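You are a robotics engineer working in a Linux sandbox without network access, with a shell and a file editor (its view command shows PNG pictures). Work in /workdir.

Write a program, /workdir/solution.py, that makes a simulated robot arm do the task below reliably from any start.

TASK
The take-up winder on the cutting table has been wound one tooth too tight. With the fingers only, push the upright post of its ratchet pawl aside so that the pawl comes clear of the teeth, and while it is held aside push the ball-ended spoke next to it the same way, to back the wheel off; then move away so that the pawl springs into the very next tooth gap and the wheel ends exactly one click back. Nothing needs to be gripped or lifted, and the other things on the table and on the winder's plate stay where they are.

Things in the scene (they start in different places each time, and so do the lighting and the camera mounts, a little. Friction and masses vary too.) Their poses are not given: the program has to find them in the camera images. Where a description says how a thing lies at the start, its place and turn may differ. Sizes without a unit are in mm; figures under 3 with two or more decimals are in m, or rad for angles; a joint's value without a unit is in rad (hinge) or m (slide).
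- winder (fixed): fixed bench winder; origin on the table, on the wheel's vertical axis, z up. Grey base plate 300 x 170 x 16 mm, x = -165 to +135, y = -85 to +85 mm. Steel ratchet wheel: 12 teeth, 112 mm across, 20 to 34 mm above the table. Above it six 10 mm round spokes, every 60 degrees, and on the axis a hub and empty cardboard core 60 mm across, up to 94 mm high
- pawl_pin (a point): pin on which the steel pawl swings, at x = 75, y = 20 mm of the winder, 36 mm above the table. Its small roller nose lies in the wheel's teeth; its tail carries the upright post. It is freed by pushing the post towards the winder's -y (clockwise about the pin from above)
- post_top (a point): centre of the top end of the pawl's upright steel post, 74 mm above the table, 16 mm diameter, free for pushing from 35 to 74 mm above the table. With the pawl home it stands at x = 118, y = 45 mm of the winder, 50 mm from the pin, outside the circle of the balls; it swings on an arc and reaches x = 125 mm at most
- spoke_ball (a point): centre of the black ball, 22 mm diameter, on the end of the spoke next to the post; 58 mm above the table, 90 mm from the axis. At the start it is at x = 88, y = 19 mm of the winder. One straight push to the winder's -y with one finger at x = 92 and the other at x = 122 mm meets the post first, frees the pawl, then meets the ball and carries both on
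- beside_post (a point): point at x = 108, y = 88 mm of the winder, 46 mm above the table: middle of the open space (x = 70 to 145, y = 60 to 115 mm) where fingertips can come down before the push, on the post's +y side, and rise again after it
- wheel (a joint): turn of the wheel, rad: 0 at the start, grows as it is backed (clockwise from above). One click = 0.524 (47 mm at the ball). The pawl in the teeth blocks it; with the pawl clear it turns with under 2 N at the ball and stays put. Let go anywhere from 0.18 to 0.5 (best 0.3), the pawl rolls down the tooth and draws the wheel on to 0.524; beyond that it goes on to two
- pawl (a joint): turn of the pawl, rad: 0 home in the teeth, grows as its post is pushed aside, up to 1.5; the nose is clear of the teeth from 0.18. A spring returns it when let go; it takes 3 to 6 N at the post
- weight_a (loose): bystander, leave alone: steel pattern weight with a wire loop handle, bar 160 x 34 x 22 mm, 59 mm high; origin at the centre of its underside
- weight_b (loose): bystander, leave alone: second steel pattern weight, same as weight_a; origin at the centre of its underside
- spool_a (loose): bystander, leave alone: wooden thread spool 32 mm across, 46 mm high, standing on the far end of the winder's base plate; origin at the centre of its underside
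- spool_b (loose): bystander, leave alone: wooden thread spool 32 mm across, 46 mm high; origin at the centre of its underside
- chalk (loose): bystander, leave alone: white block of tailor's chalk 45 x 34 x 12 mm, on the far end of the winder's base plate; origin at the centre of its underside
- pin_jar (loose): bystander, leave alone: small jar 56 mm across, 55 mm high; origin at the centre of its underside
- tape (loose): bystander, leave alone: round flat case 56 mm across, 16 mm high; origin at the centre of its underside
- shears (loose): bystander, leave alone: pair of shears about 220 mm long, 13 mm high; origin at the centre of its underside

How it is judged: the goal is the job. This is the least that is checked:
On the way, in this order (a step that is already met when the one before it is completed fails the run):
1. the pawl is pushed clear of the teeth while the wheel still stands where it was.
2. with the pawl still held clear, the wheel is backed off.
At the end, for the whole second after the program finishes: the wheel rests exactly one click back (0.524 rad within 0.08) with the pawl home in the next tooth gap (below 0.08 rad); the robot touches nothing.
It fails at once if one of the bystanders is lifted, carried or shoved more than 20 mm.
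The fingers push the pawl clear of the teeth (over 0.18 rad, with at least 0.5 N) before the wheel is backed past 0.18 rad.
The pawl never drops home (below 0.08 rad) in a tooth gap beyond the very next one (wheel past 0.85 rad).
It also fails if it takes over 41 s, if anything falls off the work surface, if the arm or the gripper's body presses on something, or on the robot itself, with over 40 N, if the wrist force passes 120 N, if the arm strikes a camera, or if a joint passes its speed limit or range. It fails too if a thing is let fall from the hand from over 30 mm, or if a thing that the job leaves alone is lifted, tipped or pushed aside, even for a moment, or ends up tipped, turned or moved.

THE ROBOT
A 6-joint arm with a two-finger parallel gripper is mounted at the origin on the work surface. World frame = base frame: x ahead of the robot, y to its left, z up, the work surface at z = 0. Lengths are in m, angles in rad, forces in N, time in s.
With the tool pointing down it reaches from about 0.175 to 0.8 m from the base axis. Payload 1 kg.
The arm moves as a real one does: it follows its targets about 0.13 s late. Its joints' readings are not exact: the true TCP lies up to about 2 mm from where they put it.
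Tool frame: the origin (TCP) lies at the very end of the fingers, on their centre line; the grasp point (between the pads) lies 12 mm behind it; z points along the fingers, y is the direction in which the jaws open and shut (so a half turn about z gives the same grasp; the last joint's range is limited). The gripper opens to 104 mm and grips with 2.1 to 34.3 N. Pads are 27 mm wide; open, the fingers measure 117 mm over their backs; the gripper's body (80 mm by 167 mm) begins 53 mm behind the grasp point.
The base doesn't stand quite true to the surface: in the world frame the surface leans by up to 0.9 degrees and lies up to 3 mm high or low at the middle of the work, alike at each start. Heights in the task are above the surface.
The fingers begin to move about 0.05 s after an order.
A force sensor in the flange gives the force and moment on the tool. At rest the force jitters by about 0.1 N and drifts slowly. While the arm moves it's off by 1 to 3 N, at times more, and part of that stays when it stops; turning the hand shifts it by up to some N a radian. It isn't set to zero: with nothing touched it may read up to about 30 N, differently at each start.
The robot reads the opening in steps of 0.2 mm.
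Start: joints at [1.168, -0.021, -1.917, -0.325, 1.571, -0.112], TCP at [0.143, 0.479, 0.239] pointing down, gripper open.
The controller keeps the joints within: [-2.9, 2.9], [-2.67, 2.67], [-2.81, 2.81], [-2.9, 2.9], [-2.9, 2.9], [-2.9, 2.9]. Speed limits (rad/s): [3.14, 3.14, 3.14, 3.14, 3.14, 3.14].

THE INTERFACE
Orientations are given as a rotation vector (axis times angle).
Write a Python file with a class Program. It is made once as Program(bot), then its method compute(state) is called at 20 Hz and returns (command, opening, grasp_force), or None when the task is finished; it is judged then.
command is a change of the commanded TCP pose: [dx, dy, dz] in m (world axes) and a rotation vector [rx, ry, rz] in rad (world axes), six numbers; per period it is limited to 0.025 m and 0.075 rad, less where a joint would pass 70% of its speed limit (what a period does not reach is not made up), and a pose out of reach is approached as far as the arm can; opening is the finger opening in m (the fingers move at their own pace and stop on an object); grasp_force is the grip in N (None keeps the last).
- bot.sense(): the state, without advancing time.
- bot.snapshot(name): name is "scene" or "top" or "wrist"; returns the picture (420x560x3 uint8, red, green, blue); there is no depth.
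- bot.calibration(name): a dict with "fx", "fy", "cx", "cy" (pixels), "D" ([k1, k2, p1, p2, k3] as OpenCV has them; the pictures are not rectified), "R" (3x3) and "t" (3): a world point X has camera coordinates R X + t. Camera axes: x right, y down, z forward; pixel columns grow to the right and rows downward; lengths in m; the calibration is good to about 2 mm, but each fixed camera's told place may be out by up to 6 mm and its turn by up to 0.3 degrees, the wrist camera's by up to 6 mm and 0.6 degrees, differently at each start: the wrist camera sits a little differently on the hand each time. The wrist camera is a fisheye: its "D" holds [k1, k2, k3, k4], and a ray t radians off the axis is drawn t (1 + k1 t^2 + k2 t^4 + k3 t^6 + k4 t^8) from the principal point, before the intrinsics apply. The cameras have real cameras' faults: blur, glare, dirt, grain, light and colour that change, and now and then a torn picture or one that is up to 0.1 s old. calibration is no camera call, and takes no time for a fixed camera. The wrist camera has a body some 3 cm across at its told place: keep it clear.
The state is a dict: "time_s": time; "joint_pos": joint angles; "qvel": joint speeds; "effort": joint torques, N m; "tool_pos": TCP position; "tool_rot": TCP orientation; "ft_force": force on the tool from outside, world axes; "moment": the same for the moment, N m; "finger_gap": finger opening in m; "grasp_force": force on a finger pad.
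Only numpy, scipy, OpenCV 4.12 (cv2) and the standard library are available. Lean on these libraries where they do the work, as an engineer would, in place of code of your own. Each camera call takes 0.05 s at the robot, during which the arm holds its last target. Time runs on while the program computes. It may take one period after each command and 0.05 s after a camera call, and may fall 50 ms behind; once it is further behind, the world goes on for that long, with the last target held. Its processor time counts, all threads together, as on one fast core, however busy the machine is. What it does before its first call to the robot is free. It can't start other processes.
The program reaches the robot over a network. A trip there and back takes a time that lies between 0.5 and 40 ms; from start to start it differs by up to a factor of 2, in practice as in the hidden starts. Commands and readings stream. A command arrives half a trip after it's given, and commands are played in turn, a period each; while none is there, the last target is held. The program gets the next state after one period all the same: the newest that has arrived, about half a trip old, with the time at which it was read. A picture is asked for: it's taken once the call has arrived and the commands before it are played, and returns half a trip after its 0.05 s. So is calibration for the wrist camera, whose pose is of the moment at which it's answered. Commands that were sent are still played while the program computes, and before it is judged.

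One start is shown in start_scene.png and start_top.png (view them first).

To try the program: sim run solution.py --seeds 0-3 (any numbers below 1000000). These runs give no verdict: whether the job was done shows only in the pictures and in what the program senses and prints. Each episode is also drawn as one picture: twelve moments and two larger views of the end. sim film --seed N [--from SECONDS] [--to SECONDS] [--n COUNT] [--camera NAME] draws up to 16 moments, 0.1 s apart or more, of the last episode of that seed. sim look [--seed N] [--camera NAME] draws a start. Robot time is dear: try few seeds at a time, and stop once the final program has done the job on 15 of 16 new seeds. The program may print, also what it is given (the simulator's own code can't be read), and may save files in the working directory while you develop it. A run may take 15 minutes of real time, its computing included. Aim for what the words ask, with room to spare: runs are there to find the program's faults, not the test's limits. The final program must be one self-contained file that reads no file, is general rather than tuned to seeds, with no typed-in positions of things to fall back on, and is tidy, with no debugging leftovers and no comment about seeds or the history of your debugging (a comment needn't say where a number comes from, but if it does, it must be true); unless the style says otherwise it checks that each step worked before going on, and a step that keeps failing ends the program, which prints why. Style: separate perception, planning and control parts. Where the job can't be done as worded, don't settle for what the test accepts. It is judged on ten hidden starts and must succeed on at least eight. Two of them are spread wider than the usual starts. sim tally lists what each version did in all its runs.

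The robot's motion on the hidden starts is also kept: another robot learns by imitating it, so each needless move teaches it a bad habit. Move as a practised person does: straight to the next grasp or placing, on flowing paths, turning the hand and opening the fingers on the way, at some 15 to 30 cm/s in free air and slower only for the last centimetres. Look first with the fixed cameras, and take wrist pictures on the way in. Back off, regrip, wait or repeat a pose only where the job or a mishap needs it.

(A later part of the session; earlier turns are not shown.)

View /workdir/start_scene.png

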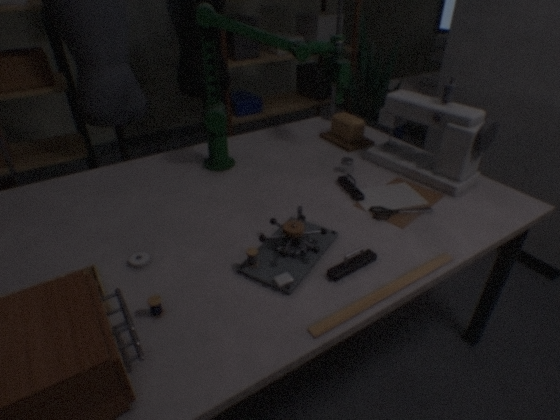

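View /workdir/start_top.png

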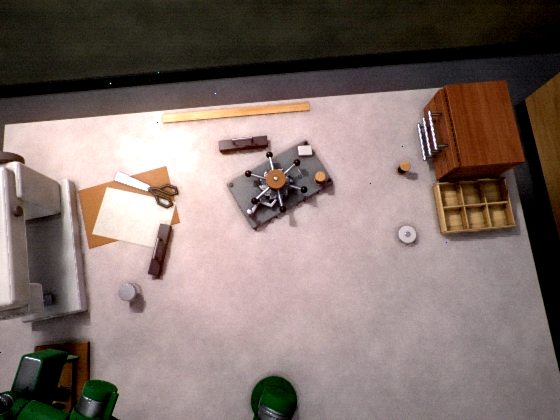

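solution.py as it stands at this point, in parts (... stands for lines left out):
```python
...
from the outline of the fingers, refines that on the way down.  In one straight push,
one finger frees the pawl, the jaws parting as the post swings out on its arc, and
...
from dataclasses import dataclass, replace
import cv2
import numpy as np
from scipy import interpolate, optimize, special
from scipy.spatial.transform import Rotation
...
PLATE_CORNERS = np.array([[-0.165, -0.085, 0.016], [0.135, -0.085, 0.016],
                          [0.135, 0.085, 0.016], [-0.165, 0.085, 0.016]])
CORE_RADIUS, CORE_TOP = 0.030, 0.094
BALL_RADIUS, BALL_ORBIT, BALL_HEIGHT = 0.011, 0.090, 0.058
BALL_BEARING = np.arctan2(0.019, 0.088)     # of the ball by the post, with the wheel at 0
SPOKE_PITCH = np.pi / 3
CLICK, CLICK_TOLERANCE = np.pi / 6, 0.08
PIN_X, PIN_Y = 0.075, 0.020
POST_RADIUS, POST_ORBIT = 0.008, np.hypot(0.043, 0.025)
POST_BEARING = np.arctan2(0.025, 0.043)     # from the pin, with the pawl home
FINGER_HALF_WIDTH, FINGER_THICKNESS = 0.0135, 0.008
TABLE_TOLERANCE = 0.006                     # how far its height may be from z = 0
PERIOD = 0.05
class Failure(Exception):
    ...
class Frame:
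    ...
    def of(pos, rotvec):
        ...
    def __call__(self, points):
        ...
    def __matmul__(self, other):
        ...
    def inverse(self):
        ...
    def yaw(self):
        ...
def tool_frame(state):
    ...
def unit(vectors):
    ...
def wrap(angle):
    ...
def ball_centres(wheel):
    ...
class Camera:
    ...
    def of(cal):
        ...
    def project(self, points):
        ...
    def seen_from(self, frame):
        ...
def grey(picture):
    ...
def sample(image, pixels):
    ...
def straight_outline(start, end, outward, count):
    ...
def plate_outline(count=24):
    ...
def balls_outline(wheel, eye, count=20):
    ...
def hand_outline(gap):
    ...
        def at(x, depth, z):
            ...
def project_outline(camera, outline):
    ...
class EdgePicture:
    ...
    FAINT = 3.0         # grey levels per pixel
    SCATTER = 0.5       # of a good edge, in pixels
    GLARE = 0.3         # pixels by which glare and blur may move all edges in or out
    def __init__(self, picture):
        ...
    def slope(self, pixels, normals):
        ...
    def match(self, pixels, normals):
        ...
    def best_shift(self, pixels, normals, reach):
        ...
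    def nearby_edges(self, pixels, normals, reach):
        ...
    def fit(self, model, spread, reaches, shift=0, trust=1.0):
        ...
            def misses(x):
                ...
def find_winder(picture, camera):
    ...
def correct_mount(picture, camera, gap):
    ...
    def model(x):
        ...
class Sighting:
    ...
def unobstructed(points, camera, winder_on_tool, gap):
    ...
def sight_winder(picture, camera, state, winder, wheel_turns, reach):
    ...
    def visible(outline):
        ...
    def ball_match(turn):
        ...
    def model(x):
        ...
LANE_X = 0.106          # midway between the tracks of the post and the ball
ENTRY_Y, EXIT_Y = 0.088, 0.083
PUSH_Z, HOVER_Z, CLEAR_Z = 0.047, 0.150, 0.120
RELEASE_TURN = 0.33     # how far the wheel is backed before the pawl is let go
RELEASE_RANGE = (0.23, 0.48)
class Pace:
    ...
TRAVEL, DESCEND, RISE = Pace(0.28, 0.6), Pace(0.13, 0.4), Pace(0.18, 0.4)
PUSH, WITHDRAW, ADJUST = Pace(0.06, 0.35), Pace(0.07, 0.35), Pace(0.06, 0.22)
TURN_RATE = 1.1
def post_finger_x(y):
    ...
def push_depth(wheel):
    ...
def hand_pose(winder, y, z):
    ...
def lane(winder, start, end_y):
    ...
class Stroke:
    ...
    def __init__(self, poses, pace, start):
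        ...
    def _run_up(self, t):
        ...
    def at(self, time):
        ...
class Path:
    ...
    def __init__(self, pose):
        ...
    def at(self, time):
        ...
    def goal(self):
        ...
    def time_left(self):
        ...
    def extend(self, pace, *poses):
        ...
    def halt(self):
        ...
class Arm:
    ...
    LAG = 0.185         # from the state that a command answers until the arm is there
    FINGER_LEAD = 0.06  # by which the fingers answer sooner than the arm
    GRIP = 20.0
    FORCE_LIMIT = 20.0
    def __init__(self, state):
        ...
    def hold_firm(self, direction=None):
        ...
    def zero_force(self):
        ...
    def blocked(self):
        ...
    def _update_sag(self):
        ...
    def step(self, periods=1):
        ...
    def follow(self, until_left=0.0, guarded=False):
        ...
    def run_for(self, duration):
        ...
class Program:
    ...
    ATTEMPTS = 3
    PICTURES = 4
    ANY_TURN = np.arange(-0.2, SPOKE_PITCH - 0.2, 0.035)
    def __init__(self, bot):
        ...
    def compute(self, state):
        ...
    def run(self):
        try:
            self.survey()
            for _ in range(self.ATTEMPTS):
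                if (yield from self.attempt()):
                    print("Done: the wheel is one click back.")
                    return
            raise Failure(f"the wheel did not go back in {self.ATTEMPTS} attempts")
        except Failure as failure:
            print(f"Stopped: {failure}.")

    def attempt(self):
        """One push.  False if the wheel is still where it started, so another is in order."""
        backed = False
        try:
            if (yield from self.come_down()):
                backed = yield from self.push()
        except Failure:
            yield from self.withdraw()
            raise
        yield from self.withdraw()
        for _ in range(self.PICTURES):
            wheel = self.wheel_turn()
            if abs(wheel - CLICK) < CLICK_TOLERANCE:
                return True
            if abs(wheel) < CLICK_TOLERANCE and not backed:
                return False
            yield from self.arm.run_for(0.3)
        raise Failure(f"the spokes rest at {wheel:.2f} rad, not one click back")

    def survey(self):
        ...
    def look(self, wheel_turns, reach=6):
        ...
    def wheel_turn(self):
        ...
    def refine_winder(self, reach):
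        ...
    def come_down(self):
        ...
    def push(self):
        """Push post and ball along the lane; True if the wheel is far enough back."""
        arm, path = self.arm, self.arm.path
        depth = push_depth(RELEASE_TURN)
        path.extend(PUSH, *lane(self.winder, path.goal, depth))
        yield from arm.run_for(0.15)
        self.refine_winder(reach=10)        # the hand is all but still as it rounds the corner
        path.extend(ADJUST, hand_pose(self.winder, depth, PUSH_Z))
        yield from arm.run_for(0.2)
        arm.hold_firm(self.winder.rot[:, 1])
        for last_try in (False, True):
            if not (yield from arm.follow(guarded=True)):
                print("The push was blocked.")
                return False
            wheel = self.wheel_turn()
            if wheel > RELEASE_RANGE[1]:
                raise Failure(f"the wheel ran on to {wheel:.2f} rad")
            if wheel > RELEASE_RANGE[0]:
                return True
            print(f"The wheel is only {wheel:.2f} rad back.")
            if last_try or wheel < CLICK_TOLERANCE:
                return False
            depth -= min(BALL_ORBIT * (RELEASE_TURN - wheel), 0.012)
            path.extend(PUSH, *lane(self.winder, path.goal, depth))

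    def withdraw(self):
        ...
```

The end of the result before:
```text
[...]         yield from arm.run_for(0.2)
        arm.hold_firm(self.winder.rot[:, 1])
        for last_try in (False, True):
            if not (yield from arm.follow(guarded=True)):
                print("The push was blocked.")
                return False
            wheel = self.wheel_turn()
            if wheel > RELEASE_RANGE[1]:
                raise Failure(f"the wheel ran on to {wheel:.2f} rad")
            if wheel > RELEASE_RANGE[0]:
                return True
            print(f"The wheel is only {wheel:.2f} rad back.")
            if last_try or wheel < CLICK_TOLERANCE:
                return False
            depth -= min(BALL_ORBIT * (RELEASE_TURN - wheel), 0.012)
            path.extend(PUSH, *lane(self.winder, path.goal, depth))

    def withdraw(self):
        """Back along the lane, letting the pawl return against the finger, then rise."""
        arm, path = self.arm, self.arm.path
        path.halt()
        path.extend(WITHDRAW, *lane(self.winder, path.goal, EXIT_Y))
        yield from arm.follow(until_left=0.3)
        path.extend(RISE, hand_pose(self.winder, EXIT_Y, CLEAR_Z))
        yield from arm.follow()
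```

```bash
cd /workdir; python3 - <<'E'
s=open('solution.py').read()
def rep(a,b):
    global s
    assert s.count(a)==1,a
    s=s.replace(a,b)
rep("# the hand is all but still as it rounds the corner","# a last look, as the hand rounds the corner")
rep('''                if (yield from self.attempt()):
                    print("Done: the wheel is one click back.")
                    return
''','''                if (yield from self.attempt()):
                    return
''')
rep('''            if abs(wheel - CLICK) < CLICK_TOLERANCE:
                return True
''','''            if abs(wheel - CLICK) < CLICK_TOLERANCE:
                print(f"Done: the wheel rests {wheel:.3f} rad back, which is one click.")
                return True
''')
open('solution.py','w').write(s)
import re,numpy as np
A=np.array([[float(x) for x in re.findall(r'-?\d+\.?\d*(?:e-?\d+)?',l)] for l in open('off2.txt')])
r=np.hypot(A[:,1]+.106*np.cos(A[:,3])-.014*np.sin(A[:,3]),A[:,2]+.106*np.sin(A[:,3])+.014*np.cos(A[:,3]))
print(A[r.argmax(),:4],r.max(),A[A[:,3].argmax(),:4],A[np.argsort(A[:,3])[1],:4])
open('hard.txt','w').write(','.join(str(int(x)) for x in (239,A[r.argmax(),0],A[A[:,3].argmax(),0])))
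E
cat solution.py dev/tail.py > dev/logged.py
cp dev/logged.py dev/fault_miss.py; cat >> dev/fault_miss.py <<'E'
_px=post_finger_x; _n=[0]; _att=_Base.attempt
def post_finger_x(y): return 0.111 if _n[0]==1 else _px(y)
def _a(s):
    global LANE_X
    _n[0]+=1; LANE_X=0.094 if _n[0]==1 else 0.106
    return _att(s)
def post_finger_x(y): return 0.101 if _n[0]==1 else _px(y)
_Base.attempt=_a
E
cp dev/logged.py dev/fault_short.py; cat >> dev/fault_short.py <<'E'
_pd=push_depth
def push_depth(w): return _pd(w)+0.015
E
for s in $(tr , ' ' < hard.txt); do sim run dev/logged.py --seeds $s; done; OPENBLAS_NUM_THREADS=1 python3 dev/show.py 3 6; sim run dev/fault_miss.py --seeds 6;  sim run dev/fault_short.py --seeds 7
```

View /workdir/m.png

```text
[ 2.34e+02  7.20e-01 -8.00e-02  1.29e+00] 0.7363727195009174 [ 2.19e+02  6.40e-01 -5.00e-02  2.44e+00] [ 2.45e+02  4.70e-01 -1.80e-01  7.30e-01]
seed 239: ran (8.89 s, 0.05 s of it while the program computed)
  peaks (forces smoothed over 0.04 s; joint_speed as a share of its limit): {'wrist_N': 6.47, 'joint_speed': 0.24}
  printed:
    look t=3.33 tcp [105.7  71.4 121.2] moved [ 0.8 15.4  3.5] dyaw 0.8 wheel -0.004
    look t=4.01 tcp [107.1  88.4  51.6] moved [ 0.2 -0.6 -1.1] dyaw -0.1 wheel -0.002
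    look t=5.53 tcp [107.1  14.6  48. ] moved [-0.1  0.2 -2.6] dyaw -0.2 wheel 0.324
    look t=7.51 tcp [107.9  84.  117.9] moved [-0.  -0.6 -1. ] dyaw -0.2 wheel 0.499
    Done: the wheel rests 0.503 rad back, which is one click.
    /workdir/data/r_1799221355474743185.pkl
seed 239 drawn, picture: /workdir/pics/film_13_239.png
1 run
seed 234: ran (8.82 s, 0.13 s of it while the program computed)
  peaks (forces smoothed over 0.04 s; joint_speed as a share of its limit): {'wrist_N': 7.25, 'joint_speed': 0.19}
  printed:
    look t=3.27 tcp [106.9  80.2 120.5] moved [1.3 7.  2.5] dyaw 2.0 wheel -0.014
    look t=3.98 tcp [106.3  88.3  50.2] moved [ 0.6  0.  -0.8] dyaw 0.2 wheel -0.010
    look t=5.49 tcp [106.6  15.5  47.6] moved [-0.2 -0.4 -0.7] dyaw -0.2 wheel 0.315
    look t=7.45 tcp [107.   83.  118.8] moved [-0.4  0.  -0.9] dyaw 0.1 wheel 0.500
    Done: the wheel rests 0.514 rad back, which is one click.
    /workdir/data/r_1799221385255925951.pkl
seed 234 drawn, picture: /workdir/pics/film_14_234.png
1 run
seed 219: ran (8.62 s)
  peaks (forces smoothed over 0.04 s; joint_speed as a share of its limit): {'wrist_N': 8.73, 'joint_speed': 0.23}
  printed:
    look t=3.09 tcp [111.4  85.2 122.8] moved [-6.5  3.6  1.3] dyaw -0.3 wheel -0.007
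    look t=3.76 tcp [105.6  89.3  51.7] moved [-0.1 -0.9 -1. ] dyaw -0.2 wheel -0.010
    look t=5.28 tcp [105.8  14.2  47.4] moved [-0.1  1.  -2.1] dyaw 0.2 wheel 0.323
    look t=7.25 tcp [107.3  81.8 119.9] moved [-0.1  0.5 -1.8] dyaw 0.2 wheel 0.494
    Done: the wheel rests 0.501 rad back, which is one click.
    /workdir/data/r_1799221412148591218.pkl
seed 219 drawn, picture: /workdir/pics/film_15_219.png
1 run
data/r_1799221355474743185.pkl
2.98 [121.9  95.1 151.6] [107.4  75.8 140.6] [0.7 0.7 3.3] [-0.7 -1.   0.4] v 0 11.8
3.27 [105.3  72.6 129.8] [105.6  73.4  96.8] [0.4 0.6 3.3] [-0.3  0.4  1. ] v 118 7.6
3.66 [106.1  73.6  84.8] [105.7  84.5  60.3] [1.8 0.2 3.4] [-0.4  0.4  0.8] v 117 7.6
3.96 [106.6  87.5  54. ] [105.7  87.3  48.2] [2.7 0.3 3.6] [0.1 0.7 0.4] v 113 7.6
4.33 [107.1  84.3  47.1] [105.9  71.6  47.3] [1.5 1.6 3.8] [-0.8  0.8  1. ] v 20 7.6
4.63 [106.4  65.   46.6] [106.   53.5  47.1] [1.2 1.7 3.8] [-1.3  5.2  2.6] v 64 10.3
4.93 [106.8  47.3  45.9] [106.   35.5  47. ] [0.8 1.9 3.8] [ 0.5  3.2 -0.6] v 59 26.4
5.23 [106.7  28.9  45.7] [106.   18.1  47. ] [0.4 2.  3.8] [0.7 5.4 2.8] v 61 30.2
5.53 [106.9  14.8  45.7] [106.  14.  47.] [0.3 2.  3.8] [1.3 6.3 2.8] v 47 23.4
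5.91 [106.6  14.3  45.7] [106.   26.2  47. ] [1.2 1.7 3.8] [0.3 5.2 2.9] v 2 23.8
6.21 [106.7  33.   45.7] [106.   47.2  47. ] [2.1 1.4 3.8] [2.5 4.4 1.4] v 62 30.6
6.51 [105.6  55.1  45.7] [106.   68.2  47. ] [2.3 1.3 3.8] [1.5 4.6 0.3] v 74 22.2
6.81 [102.9  73.4  47.9] [106.   82.7  53.5] [3.6 0.9 3.8] [-0.5  0.7 -0. ] v 62 7.8
7.11 [107.1  85.7  66.4] [106.   83.  100.2] [3.  1.1 3.8] [-0.5  0.9 -0.4] v 75 7.6
7.41 [107.6  83.8 110.8] [106.  83. 120.] [1.8 1.5 3.8] [ 0.6  0.  -0.4] v 148 7.6
  sup 0.46 0.74 wheel -0.004 t 0.057
  sup 0.42 0.85 wheel -0.002 t 0.032
  sup 0.48 0.75 wheel 0.324 t 0.047
  sup 0.57 0.79 wheel 0.499 t 0.046
data/r_1799221385255925951.pkl
2.92 [116.6 107.7 151.9] [107.7  85.4 140.6] [0.6 0.7 3.6] [ 0.3 -0.4  0.2] v 0 12.2
3.22 [105.6  81.2 127.8] [106.   81.4  96.7] [0.7 0.3 3.5] [-0.1 -0.8  0.7] v 125 7.8
3.62 [109.   81.9  83. ] [105.6  86.8  60.4] [2.2 1.7 3.6] [-0.3 -1.   0.1] v 110 7.6
3.92 [106.8  88.3  52.4] [105.6  86.7  48. ] [2.3 3.  3.7] [ 0.  -0.3 -0.3] v 105 7.6
4.29 [104.6  81.9  47.2] [106.1  71.5  47.4] [1.6 2.8 3.4] [ 0.2  0.3 -0.1] v 23 7.6
4.59 [105.2  64.5  47.1] [106.1  53.5  47.2] [1.9 2.7 3.4] [-1.3  5.   4.6] v 58 10.6
4.89 [106.   46.7  47.2] [106.1  35.5  47.1] [1.7 2.7 3.4] [-0.2  4.5  3.2] v 60 26.6
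5.19 [106.   28.7  46.9] [106.   18.1  47. ] [1.7 2.7 3.4] [0.6 5.6 2.5] v 60 30.2
5.49 [106.4  15.1  47. ] [106.  14.  47.] [1.4 2.8 3.4] [0.7 6.2 3.5] v 45 23.2
5.85 [106.   14.7  46.9] [106.   26.2  47. ] [1.9 2.7 3.4] [0.4 5.8 4.5] v 2 23.8
6.15 [106.   33.4  46.9] [106.   47.2  47. ] [2.7 2.5 3.4] [2.3 3.8 3. ] v 62 30.6
6.45 [104.8  55.6  46.4] [106.   68.2  47. ] [2.7 2.5 3.4] [1.  3.9 2.4] v 74 21.9
6.75 [100.3  74.1  47.1] [106.   82.7  53.5] [3.7 2.2 3.4] [-0.1 -0.5  0.4] v 64 7.8
7.05 [105.5  85.5  67.7] [106.   83.  100.2] [2.9 2.4 3.4] [ 0.1 -0.3  0.2] v 80 7.6
7.35 [106.7  83.7 112. ] [106.  83. 120.] [1.8 2.7 3.4] [-0.  -0.1 -0.1] v 148 7.6
  sup 0.71 0.97 wheel -0.014 t 0.040
  sup 0.51 0.95 wheel -0.010 t 0.042
  sup 0.55 0.90 wheel 0.315 t 0.054
  sup 0.72 0.88 wheel 0.500 t 0.060
data/r_1799221412148591218.pkl
2.74 [143.3  78.9 152.7] [117.4  84.3 141.1] [0.8 0.6 3.1] [-0.   0.  -1.3] v 0 12.5
3.04 [112.3  86.1 129.4] [112.5  85.5  97.1] [0.6 0.3 3.1] [-0.4 -0.   0.3] v 132 7.8
3.41 [111.3  84.1  84.4] [107.1  88.3  60. ] [1.7 0.  3.1] [ 0.   0.2 -0.2] v 123 7.6
3.71 [106.3  88.6  53.4] [105.9  87.7  47.4] [1.9 1.  3.2] [ 0.8 -0.  -0.7] v 106 7.6
4.08 [106.   82.9  47. ] [105.8  71.7  47.1] [ 1.3 -0.   3.5] [ 0.4  0.2 -0.4] v 23 7.6
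4.38 [105.6  66.   46.6] [105.8  53.5  47. ] [1.7 0.4 3.5] [2.4 6.7 3.5] v 57 10.6
4.68 [106.   47.9  46. ] [105.9  35.5  47. ] [ 0.7 -0.7  3.5] [3.6 6.3 2.9] v 60 26.8
4.98 [105.7  29.6  45.6] [106.   18.1  47. ] [ 0.3 -1.3  3.5] [1.8 6.  1.2] v 61 30.2
5.28 [105.8  15.2  45.6] [106.  14.  47.] [-0.1 -1.6  3.5] [1.9 5.1 1.3] v 48 23.2
5.65 [105.3  14.8  45.6] [106.   26.2  47. ] [ 0.3 -1.3  3.5] [1.3 5.5 1.9] v 2 23.8
5.95 [105.8  32.5  45.7] [106.   47.2  47. ] [ 1.1 -0.3  3.5] [-1.6  4.  -2.4] v 59 30.6
6.25 [106.7  53.5  46.3] [106.   68.2  47. ] [1.9 0.6 3.5] [-1.6  2.8 -3.6] v 70 21.9
6.55 [107.9  70.5  48.7] [106.   82.7  53.5] [3.7 2.7 3.5] [ 0.7 -1.3 -1.3] v 57 7.8
6.85 [107.1  85.6  67.9] [106.   83.  100.2] [3.3 2.3 3.5] [-0.2 -0.5 -1.2] v 82 7.6
7.15 [107.  83. 112.] [106.  83. 120.] [2.7 1.6 3.5] [ 0.5  0.7 -0.9] v 147 7.6
  sup 0.68 1.00 wheel -0.007 t 0.042
  sup 0.67 0.99 wheel -0.010 t 0.040
  sup 0.43 0.89 wheel 0.323 t 0.040
  sup 0.81 0.96 wheel 0.494 t 0.043
seed 6: ran (14.07 s)
  peaks (forces smoothed over 0.04 s; joint_speed as a share of its limit): {'wrist_N': 39.22, 'joint_speed': 0.21}
  printed:
    look t=3.62 tcp [ 92.6  85.9 121.6] moved [-0.2  0.9  2.3] dyaw -2.1 wheel -0.013
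    look t=4.30 tcp [95.8 88.2 50.6] moved [-0.1  0.4 -1.3] dyaw 0.4 wheel -0.006
    The push was blocked.
    look t=7.08 tcp [ 92.5  83.1 120.1] moved [ 0.2 -0.7 -2.3] dyaw -0.3 wheel -0.012
    look t=8.50 tcp [105.1  89.7 123.5] moved [ 0.3 -1.5  1.6] dyaw -0.8 wheel -0.019
    look t=9.18 tcp [106.9  87.2  51.3] moved [-0.3  1.2 -1.3] dyaw 0.7 wheel -0.008
    look t=10.70 tcp [107.1  14.9  48.2] moved [ 0.8 -0.2 -1.2] dyaw -0.3 wheel 0.320
    look t=12.68 tcp [107.5  83.6 119.5] moved [ 0.3 -0.6 -1.5] dyaw -0.3 wheel 0.492
    Done: the wheel rests 0.505 rad back, which is one click.
    /workdir/data/r_1799221452741346715.pkl
seed 6 drawn, picture: /workdir/pics/film_16_6.png
1 run
seed 7: ran (9.2 s)
  peaks (forces smoothed over 0.04 s; joint_speed as a share of its limit): {'wrist_N': 6.47, 'joint_speed': 0.2}
  printed:
    look t=3.15 tcp [105.6  90.5 120. ] moved [ 0.4 -2.8  2.6] dyaw -0.8 wheel -0.014
    look t=3.82 tcp [105.4  87.9  50.6] moved [ 0.2  0.  -0.6] dyaw 0.2 wheel -0.012
    look t=5.08 tcp [106.7  30.2  48. ] moved [ 0.  -0.3 -0.8] dyaw -0.2 wheel 0.147
    The wheel is only 0.16 rad back.
    look t=5.91 tcp [107.2  18.   48.5] moved [-0.1 -0.4 -1.4] dyaw -0.2 wheel 0.285
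    look t=7.83 tcp [106.6  84.1 118.7] moved [-0.1 -0.6 -0.9] dyaw -0.3 wheel 0.494
    Done: the wheel rests 0.508 rad back, which is one click.
    /workdir/data/r_1799221481943867920.pkl
seed 7 drawn, picture: /workdir/pics/film_17_7.png
1 run
```

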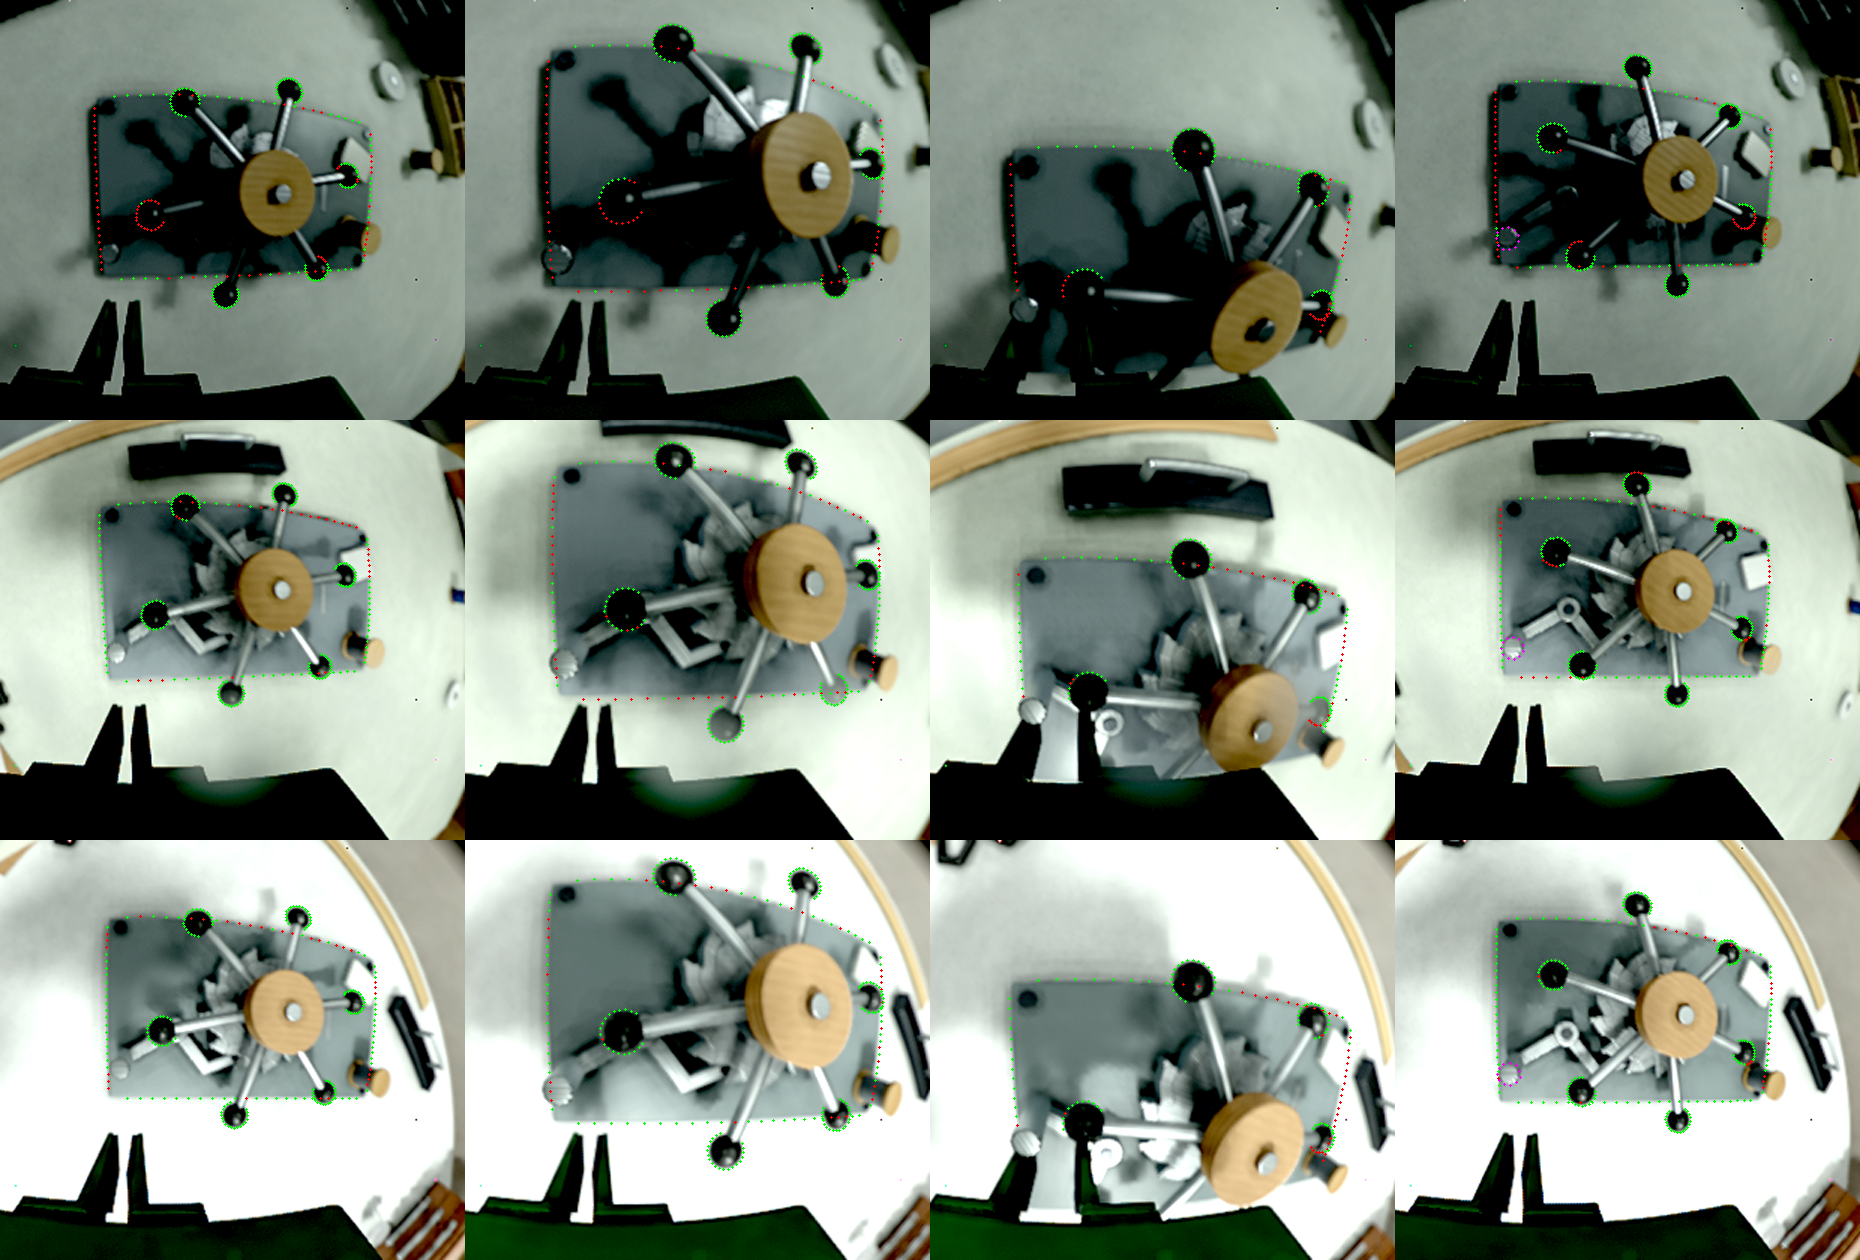

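```bash
cd /workdir; sim run solution.py --seeds 5000-5007
```

```text
seed 5000: ran (8.66 s)
  peaks (forces smoothed over 0.04 s; joint_speed as a share of its limit): {'wrist_N': 7.0, 'joint_speed': 0.23}
  printed:
    Done: the wheel rests 0.509 rad back, which is one click.
seed 5001: ran (8.7 s)
  peaks (forces smoothed over 0.04 s; joint_speed as a share of its limit): {'wrist_N': 6.8, 'joint_speed': 0.21}
  printed:
    Done: the wheel rests 0.504 rad back, which is one click.
seed 5002: ran (8.37 s)
  peaks (forces smoothed over 0.04 s; joint_speed as a share of its limit): {'wrist_N': 8.8, 'joint_speed': 0.18}
  printed:
    Done: the wheel rests 0.505 rad back, which is one click.
seed 5003: ran (8.47 s)
  peaks (forces smoothed over 0.04 s; joint_speed as a share of its limit): {'wrist_N': 7.51, 'joint_speed': 0.23}
  printed:
    Done: the wheel rests 0.503 rad back, which is one click.
seed 5004: ran (8.86 s, 0.12 s of it while the program computed)
  peaks (forces smoothed over 0.04 s; joint_speed as a share of its limit): {'wrist_N': 6.65, 'joint_speed': 0.28}
  printed:
    Done: the wheel rests 0.499 rad back, which is one click.
seed 5005: ran (8.93 s, 0.12 s of it while the program computed)
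  peaks (forces smoothed over 0.04 s; joint_speed as a share of its limit): {'wrist_N': 7.12, 'joint_speed': 0.22}
  printed:
    Done: the wheel rests 0.504 rad back, which is one click.
seed 5006: ran (8.51 s)
  peaks (forces smoothed over 0.04 s; joint_speed as a share of its limit): {'wrist_N': 7.08, 'joint_speed': 0.25}
  printed:
    Done: the wheel rests 0.504 rad back, which is one click.
seed 5007: ran (8.67 s, 0.05 s of it while the program computed)
  peaks (forces smoothed over 0.04 s; joint_speed as a share of its limit): {'wrist_N': 7.99, 'joint_speed': 0.26}
  printed:
    Done: the wheel rests 0.500 rad back, which is one click.
seed 5000 drawn, picture: /workdir/pics/film_25_5000.png
seed 5001 drawn, picture: /workdir/pics/film_25_5001.png
seed 5002 drawn, picture: /workdir/pics/film_25_5002.png
seed 5003 drawn, picture: /workdir/pics/film_25_5003.png
seed 5004 drawn, picture: /workdir/pics/film_25_5004.png
seed 5005 drawn, picture: /workdir/pics/film_25_5005.png
seed 5006 drawn, picture: /workdir/pics/film_25_5006.png
seed 5007 drawn, picture: /workdir/pics/film_25_5007.png
8 run
```

```bash
cd /workdir; sim run solution.py --seeds 5008-5015; python3 -c "
import cv2,glob,numpy as np
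F=sorted(glob.glob('pics/film_*_50??.png'),key=lambda f:f[-8:])
I=[cv2.imread(f)[675:,:600][40:330,200:560] for f in F]
I=[cv2.resize(i,None,fx=1.25,fy=1.25) for i in I]
cv2.imwrite('m.png',np.vstack([np.hstack(I[k:k+4]) for k in range(0,16,4)]))"; sim film --seed 5002 --from 2.6 --to 7.2 --n 16 --camera wrist; sim tally
```

View /workdir/m.png

View /workdir/pics/film_25_5004.png

```text
seed 5008: ran (8.91 s, 0.06 s of it while the program computed)
  peaks (forces smoothed over 0.04 s; joint_speed as a share of its limit): {'wrist_N': 8.34, 'joint_speed': 0.25}
  printed:
    Done: the wheel rests 0.508 rad back, which is one click.
seed 5009: ran (8.36 s)
  peaks (forces smoothed over 0.04 s; joint_speed as a share of its limit): {'wrist_N': 7.69, 'joint_speed': 0.2}
  printed:
    Done: the wheel rests 0.507 rad back, which is one click.
seed 5010: ran (8.72 s)
  peaks (forces smoothed over 0.04 s; joint_speed as a share of its limit): {'wrist_N': 6.74, 'joint_speed': 0.24}
  printed:
    Done: the wheel rests 0.506 rad back, which is one click.
seed 5011: ran (8.37 s, 0.05 s of it while the program computed)
  peaks (forces smoothed over 0.04 s; joint_speed as a share of its limit): {'wrist_N': 7.34, 'joint_speed': 0.21}
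  printed:
    Done: the wheel rests 0.503 rad back, which is one click.
seed 5012: ran (8.32 s)
  peaks (forces smoothed over 0.04 s; joint_speed as a share of its limit): {'wrist_N': 6.67, 'joint_speed': 0.18}
  printed:
    Done: the wheel rests 0.504 rad back, which is one click.
seed 5013: ran (8.63 s)
  peaks (forces smoothed over 0.04 s; joint_speed as a share of its limit): {'wrist_N': 8.26, 'joint_speed': 0.21}
  printed:
    Done: the wheel rests 0.506 rad back, which is one click.
seed 5014: ran (8.17 s)
  peaks (forces smoothed over 0.04 s; joint_speed as a share of its limit): {'wrist_N': 7.1, 'joint_speed': 0.22}
  printed:
    Done: the wheel rests 0.504 rad back, which is one click.
seed 5015: ran (8.77 s)
  peaks (forces smoothed over 0.04 s; joint_speed as a share of its limit): {'wrist_N': 7.03, 'joint_speed': 0.23}
  printed:
    Done: the wheel rests 0.502 rad back, which is one click.
seed 5008 drawn, picture: /workdir/pics/film_33_5008.png
seed 5009 drawn, picture: /workdir/pics/film_33_5009.png
seed 5010 drawn, picture: /workdir/pics/film_33_5010.png
seed 5011 drawn, picture: /workdir/pics/film_33_5011.png
seed 5012 drawn, picture: /workdir/pics/film_33_5012.png
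seed 5013 drawn, picture: /workdir/pics/film_33_5013.png
seed 5014 drawn, picture: /workdir/pics/film_33_5014.png
seed 5015 drawn, picture: /workdir/pics/film_33_5015.png
8 run
picture: /workdir/pics/part_1_5002.png
version 1, dev/probe0.py: 2 runs, on seeds 0-1; peak wrist force 0 N, highest fall 0 mm, largest shift of a thing to be left alone 0 mm
version 2, dev/probe1.py: 2 runs, on seeds 0-1; peak wrist force 1 N, highest fall 0 mm, largest shift of a thing to be left alone 0 mm
version 3, dev/logged.py: 2 runs, on seeds 0-1; peak wrist force 21 N, highest fall 0 mm, largest shift of a thing to be left alone 0 mm
version 4, dev/logged.py: 2 runs, on seeds 0-1; peak wrist force 8 N, highest fall 0 mm, largest shift of a thing to be left alone 0 mm
version 5, dev/logged.py: 4 runs, on seeds 2-5; peak wrist force 8 N, highest fall 0 mm, largest shift of a thing to be left alone 0 mm
version 6, dev/logged.py: 3 runs, on seeds 219,234,239; peak wrist force 9 N, highest fall 0 mm, largest shift of a thing to be left alone 0 mm
version 7, dev/fault_miss.py: 1 runs, on seeds 6; peak wrist force 39 N, highest fall 0 mm, largest shift of a thing to be left alone 0 mm
version 8, dev/fault_short.py: 1 runs, on seeds 7; peak wrist force 6 N, highest fall 0 mm, largest shift of a thing to be left alone 0 mm
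version 9, solution.py as it stands: 16 runs, on seeds 5000-5015; peak wrist force 9 N, highest fall 0 mm, largest shift of a thing to be left alone 0 mm
```

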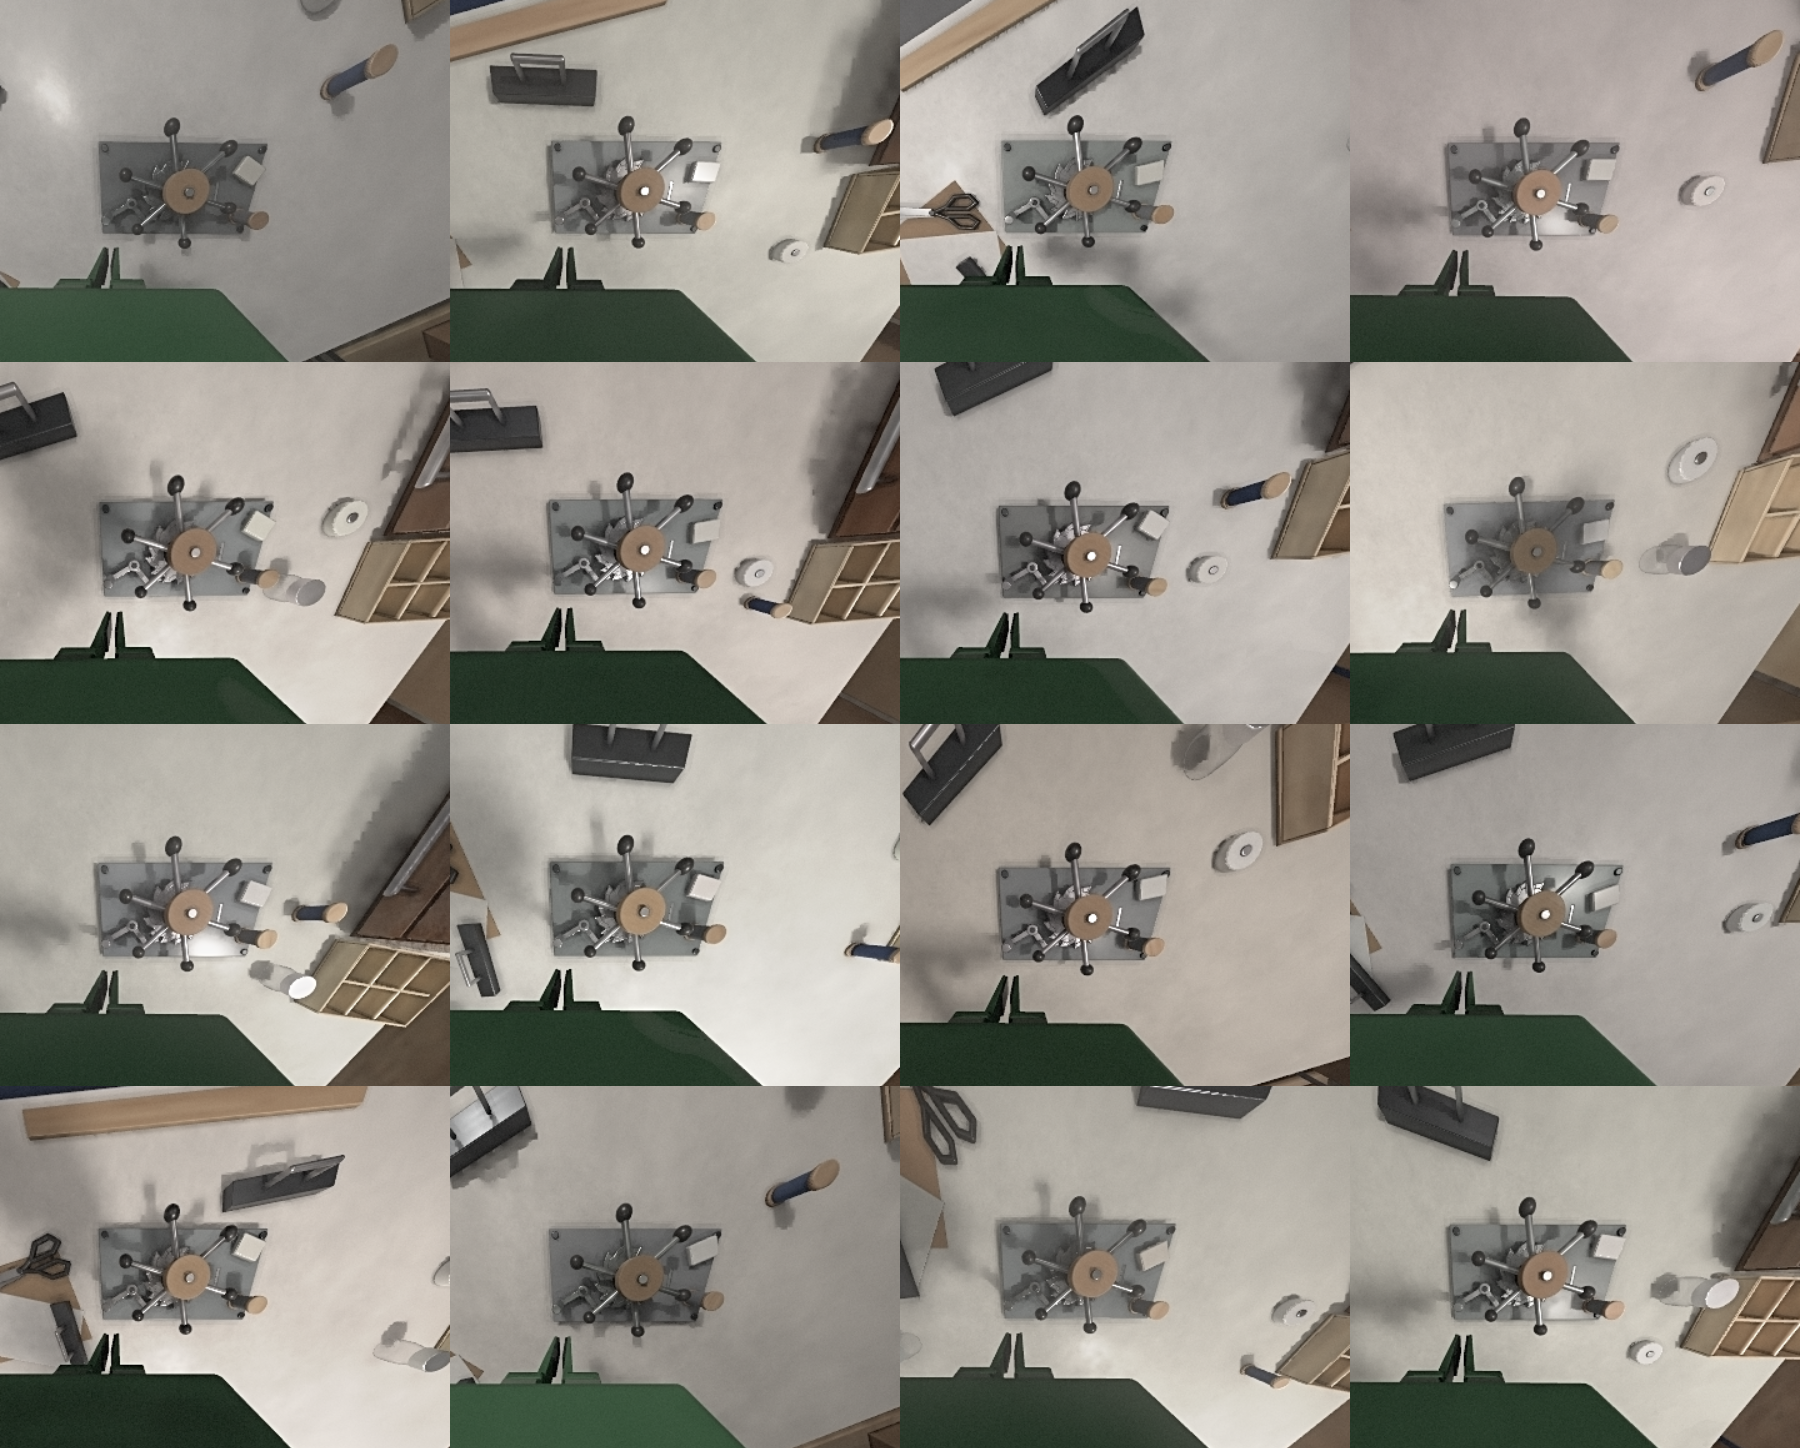

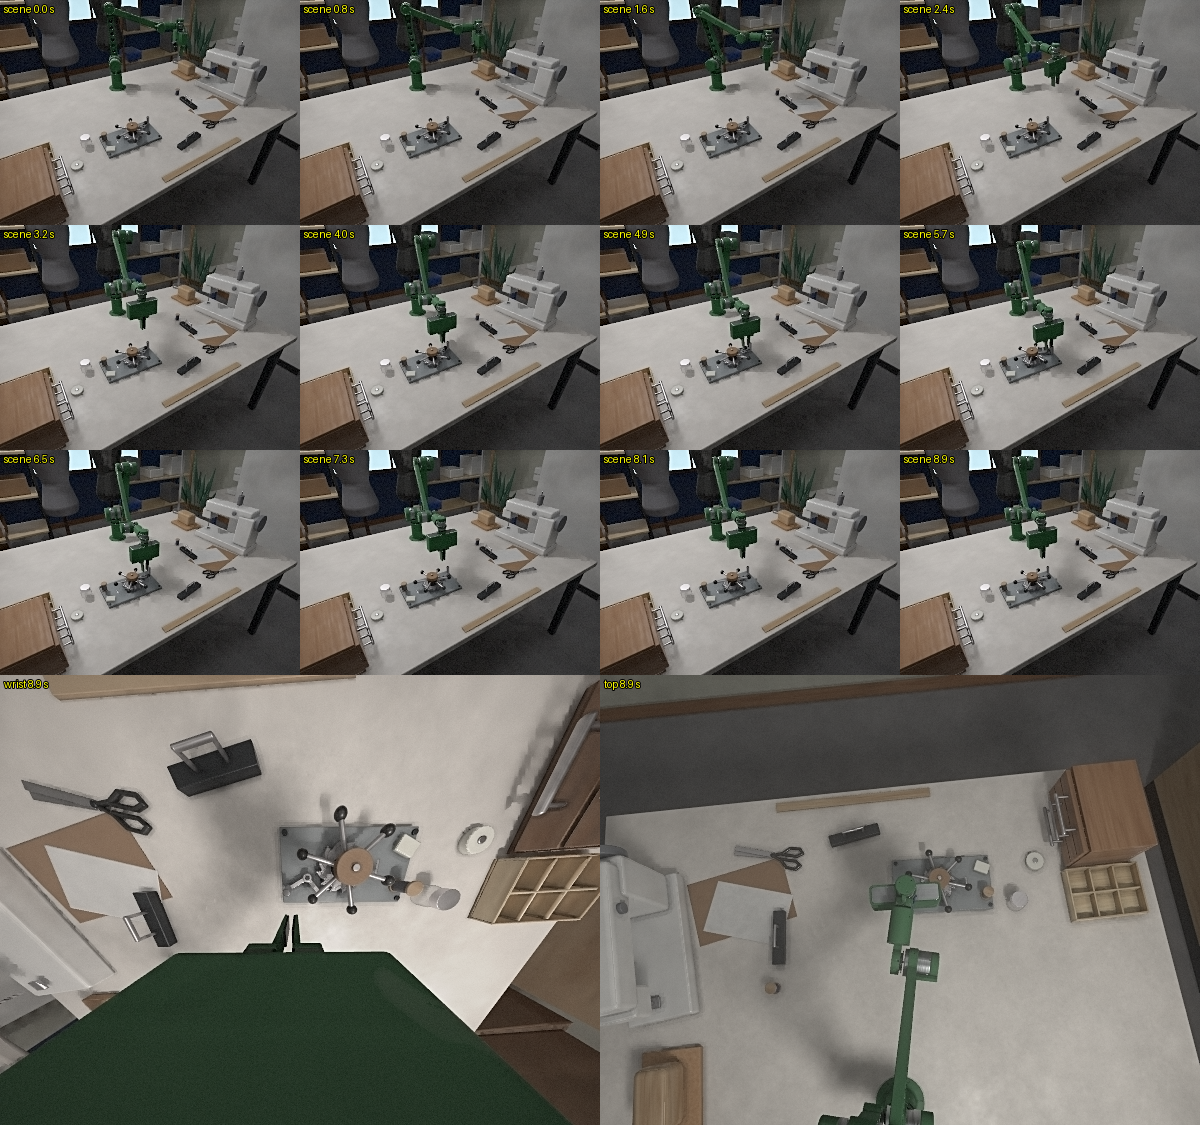

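View /workdir/pics/part_1_5002.png

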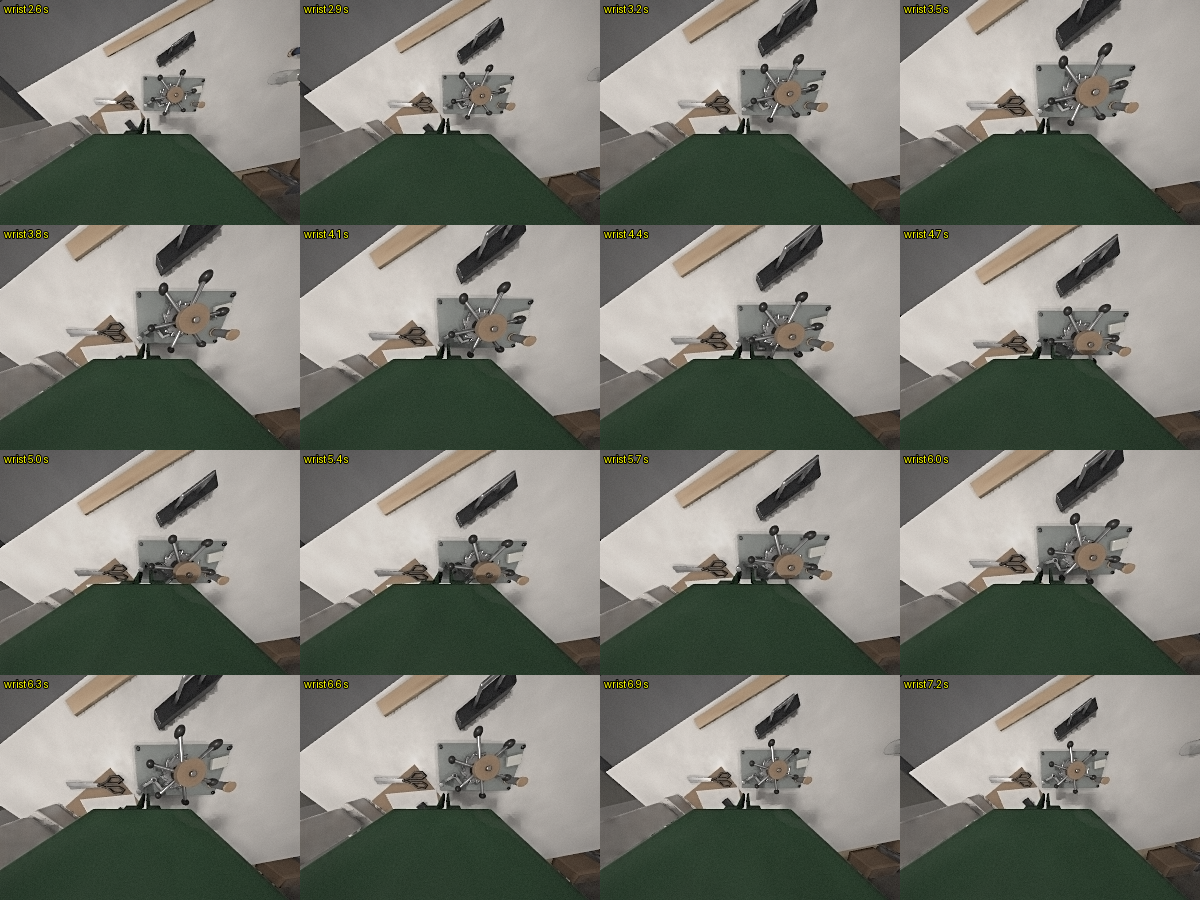

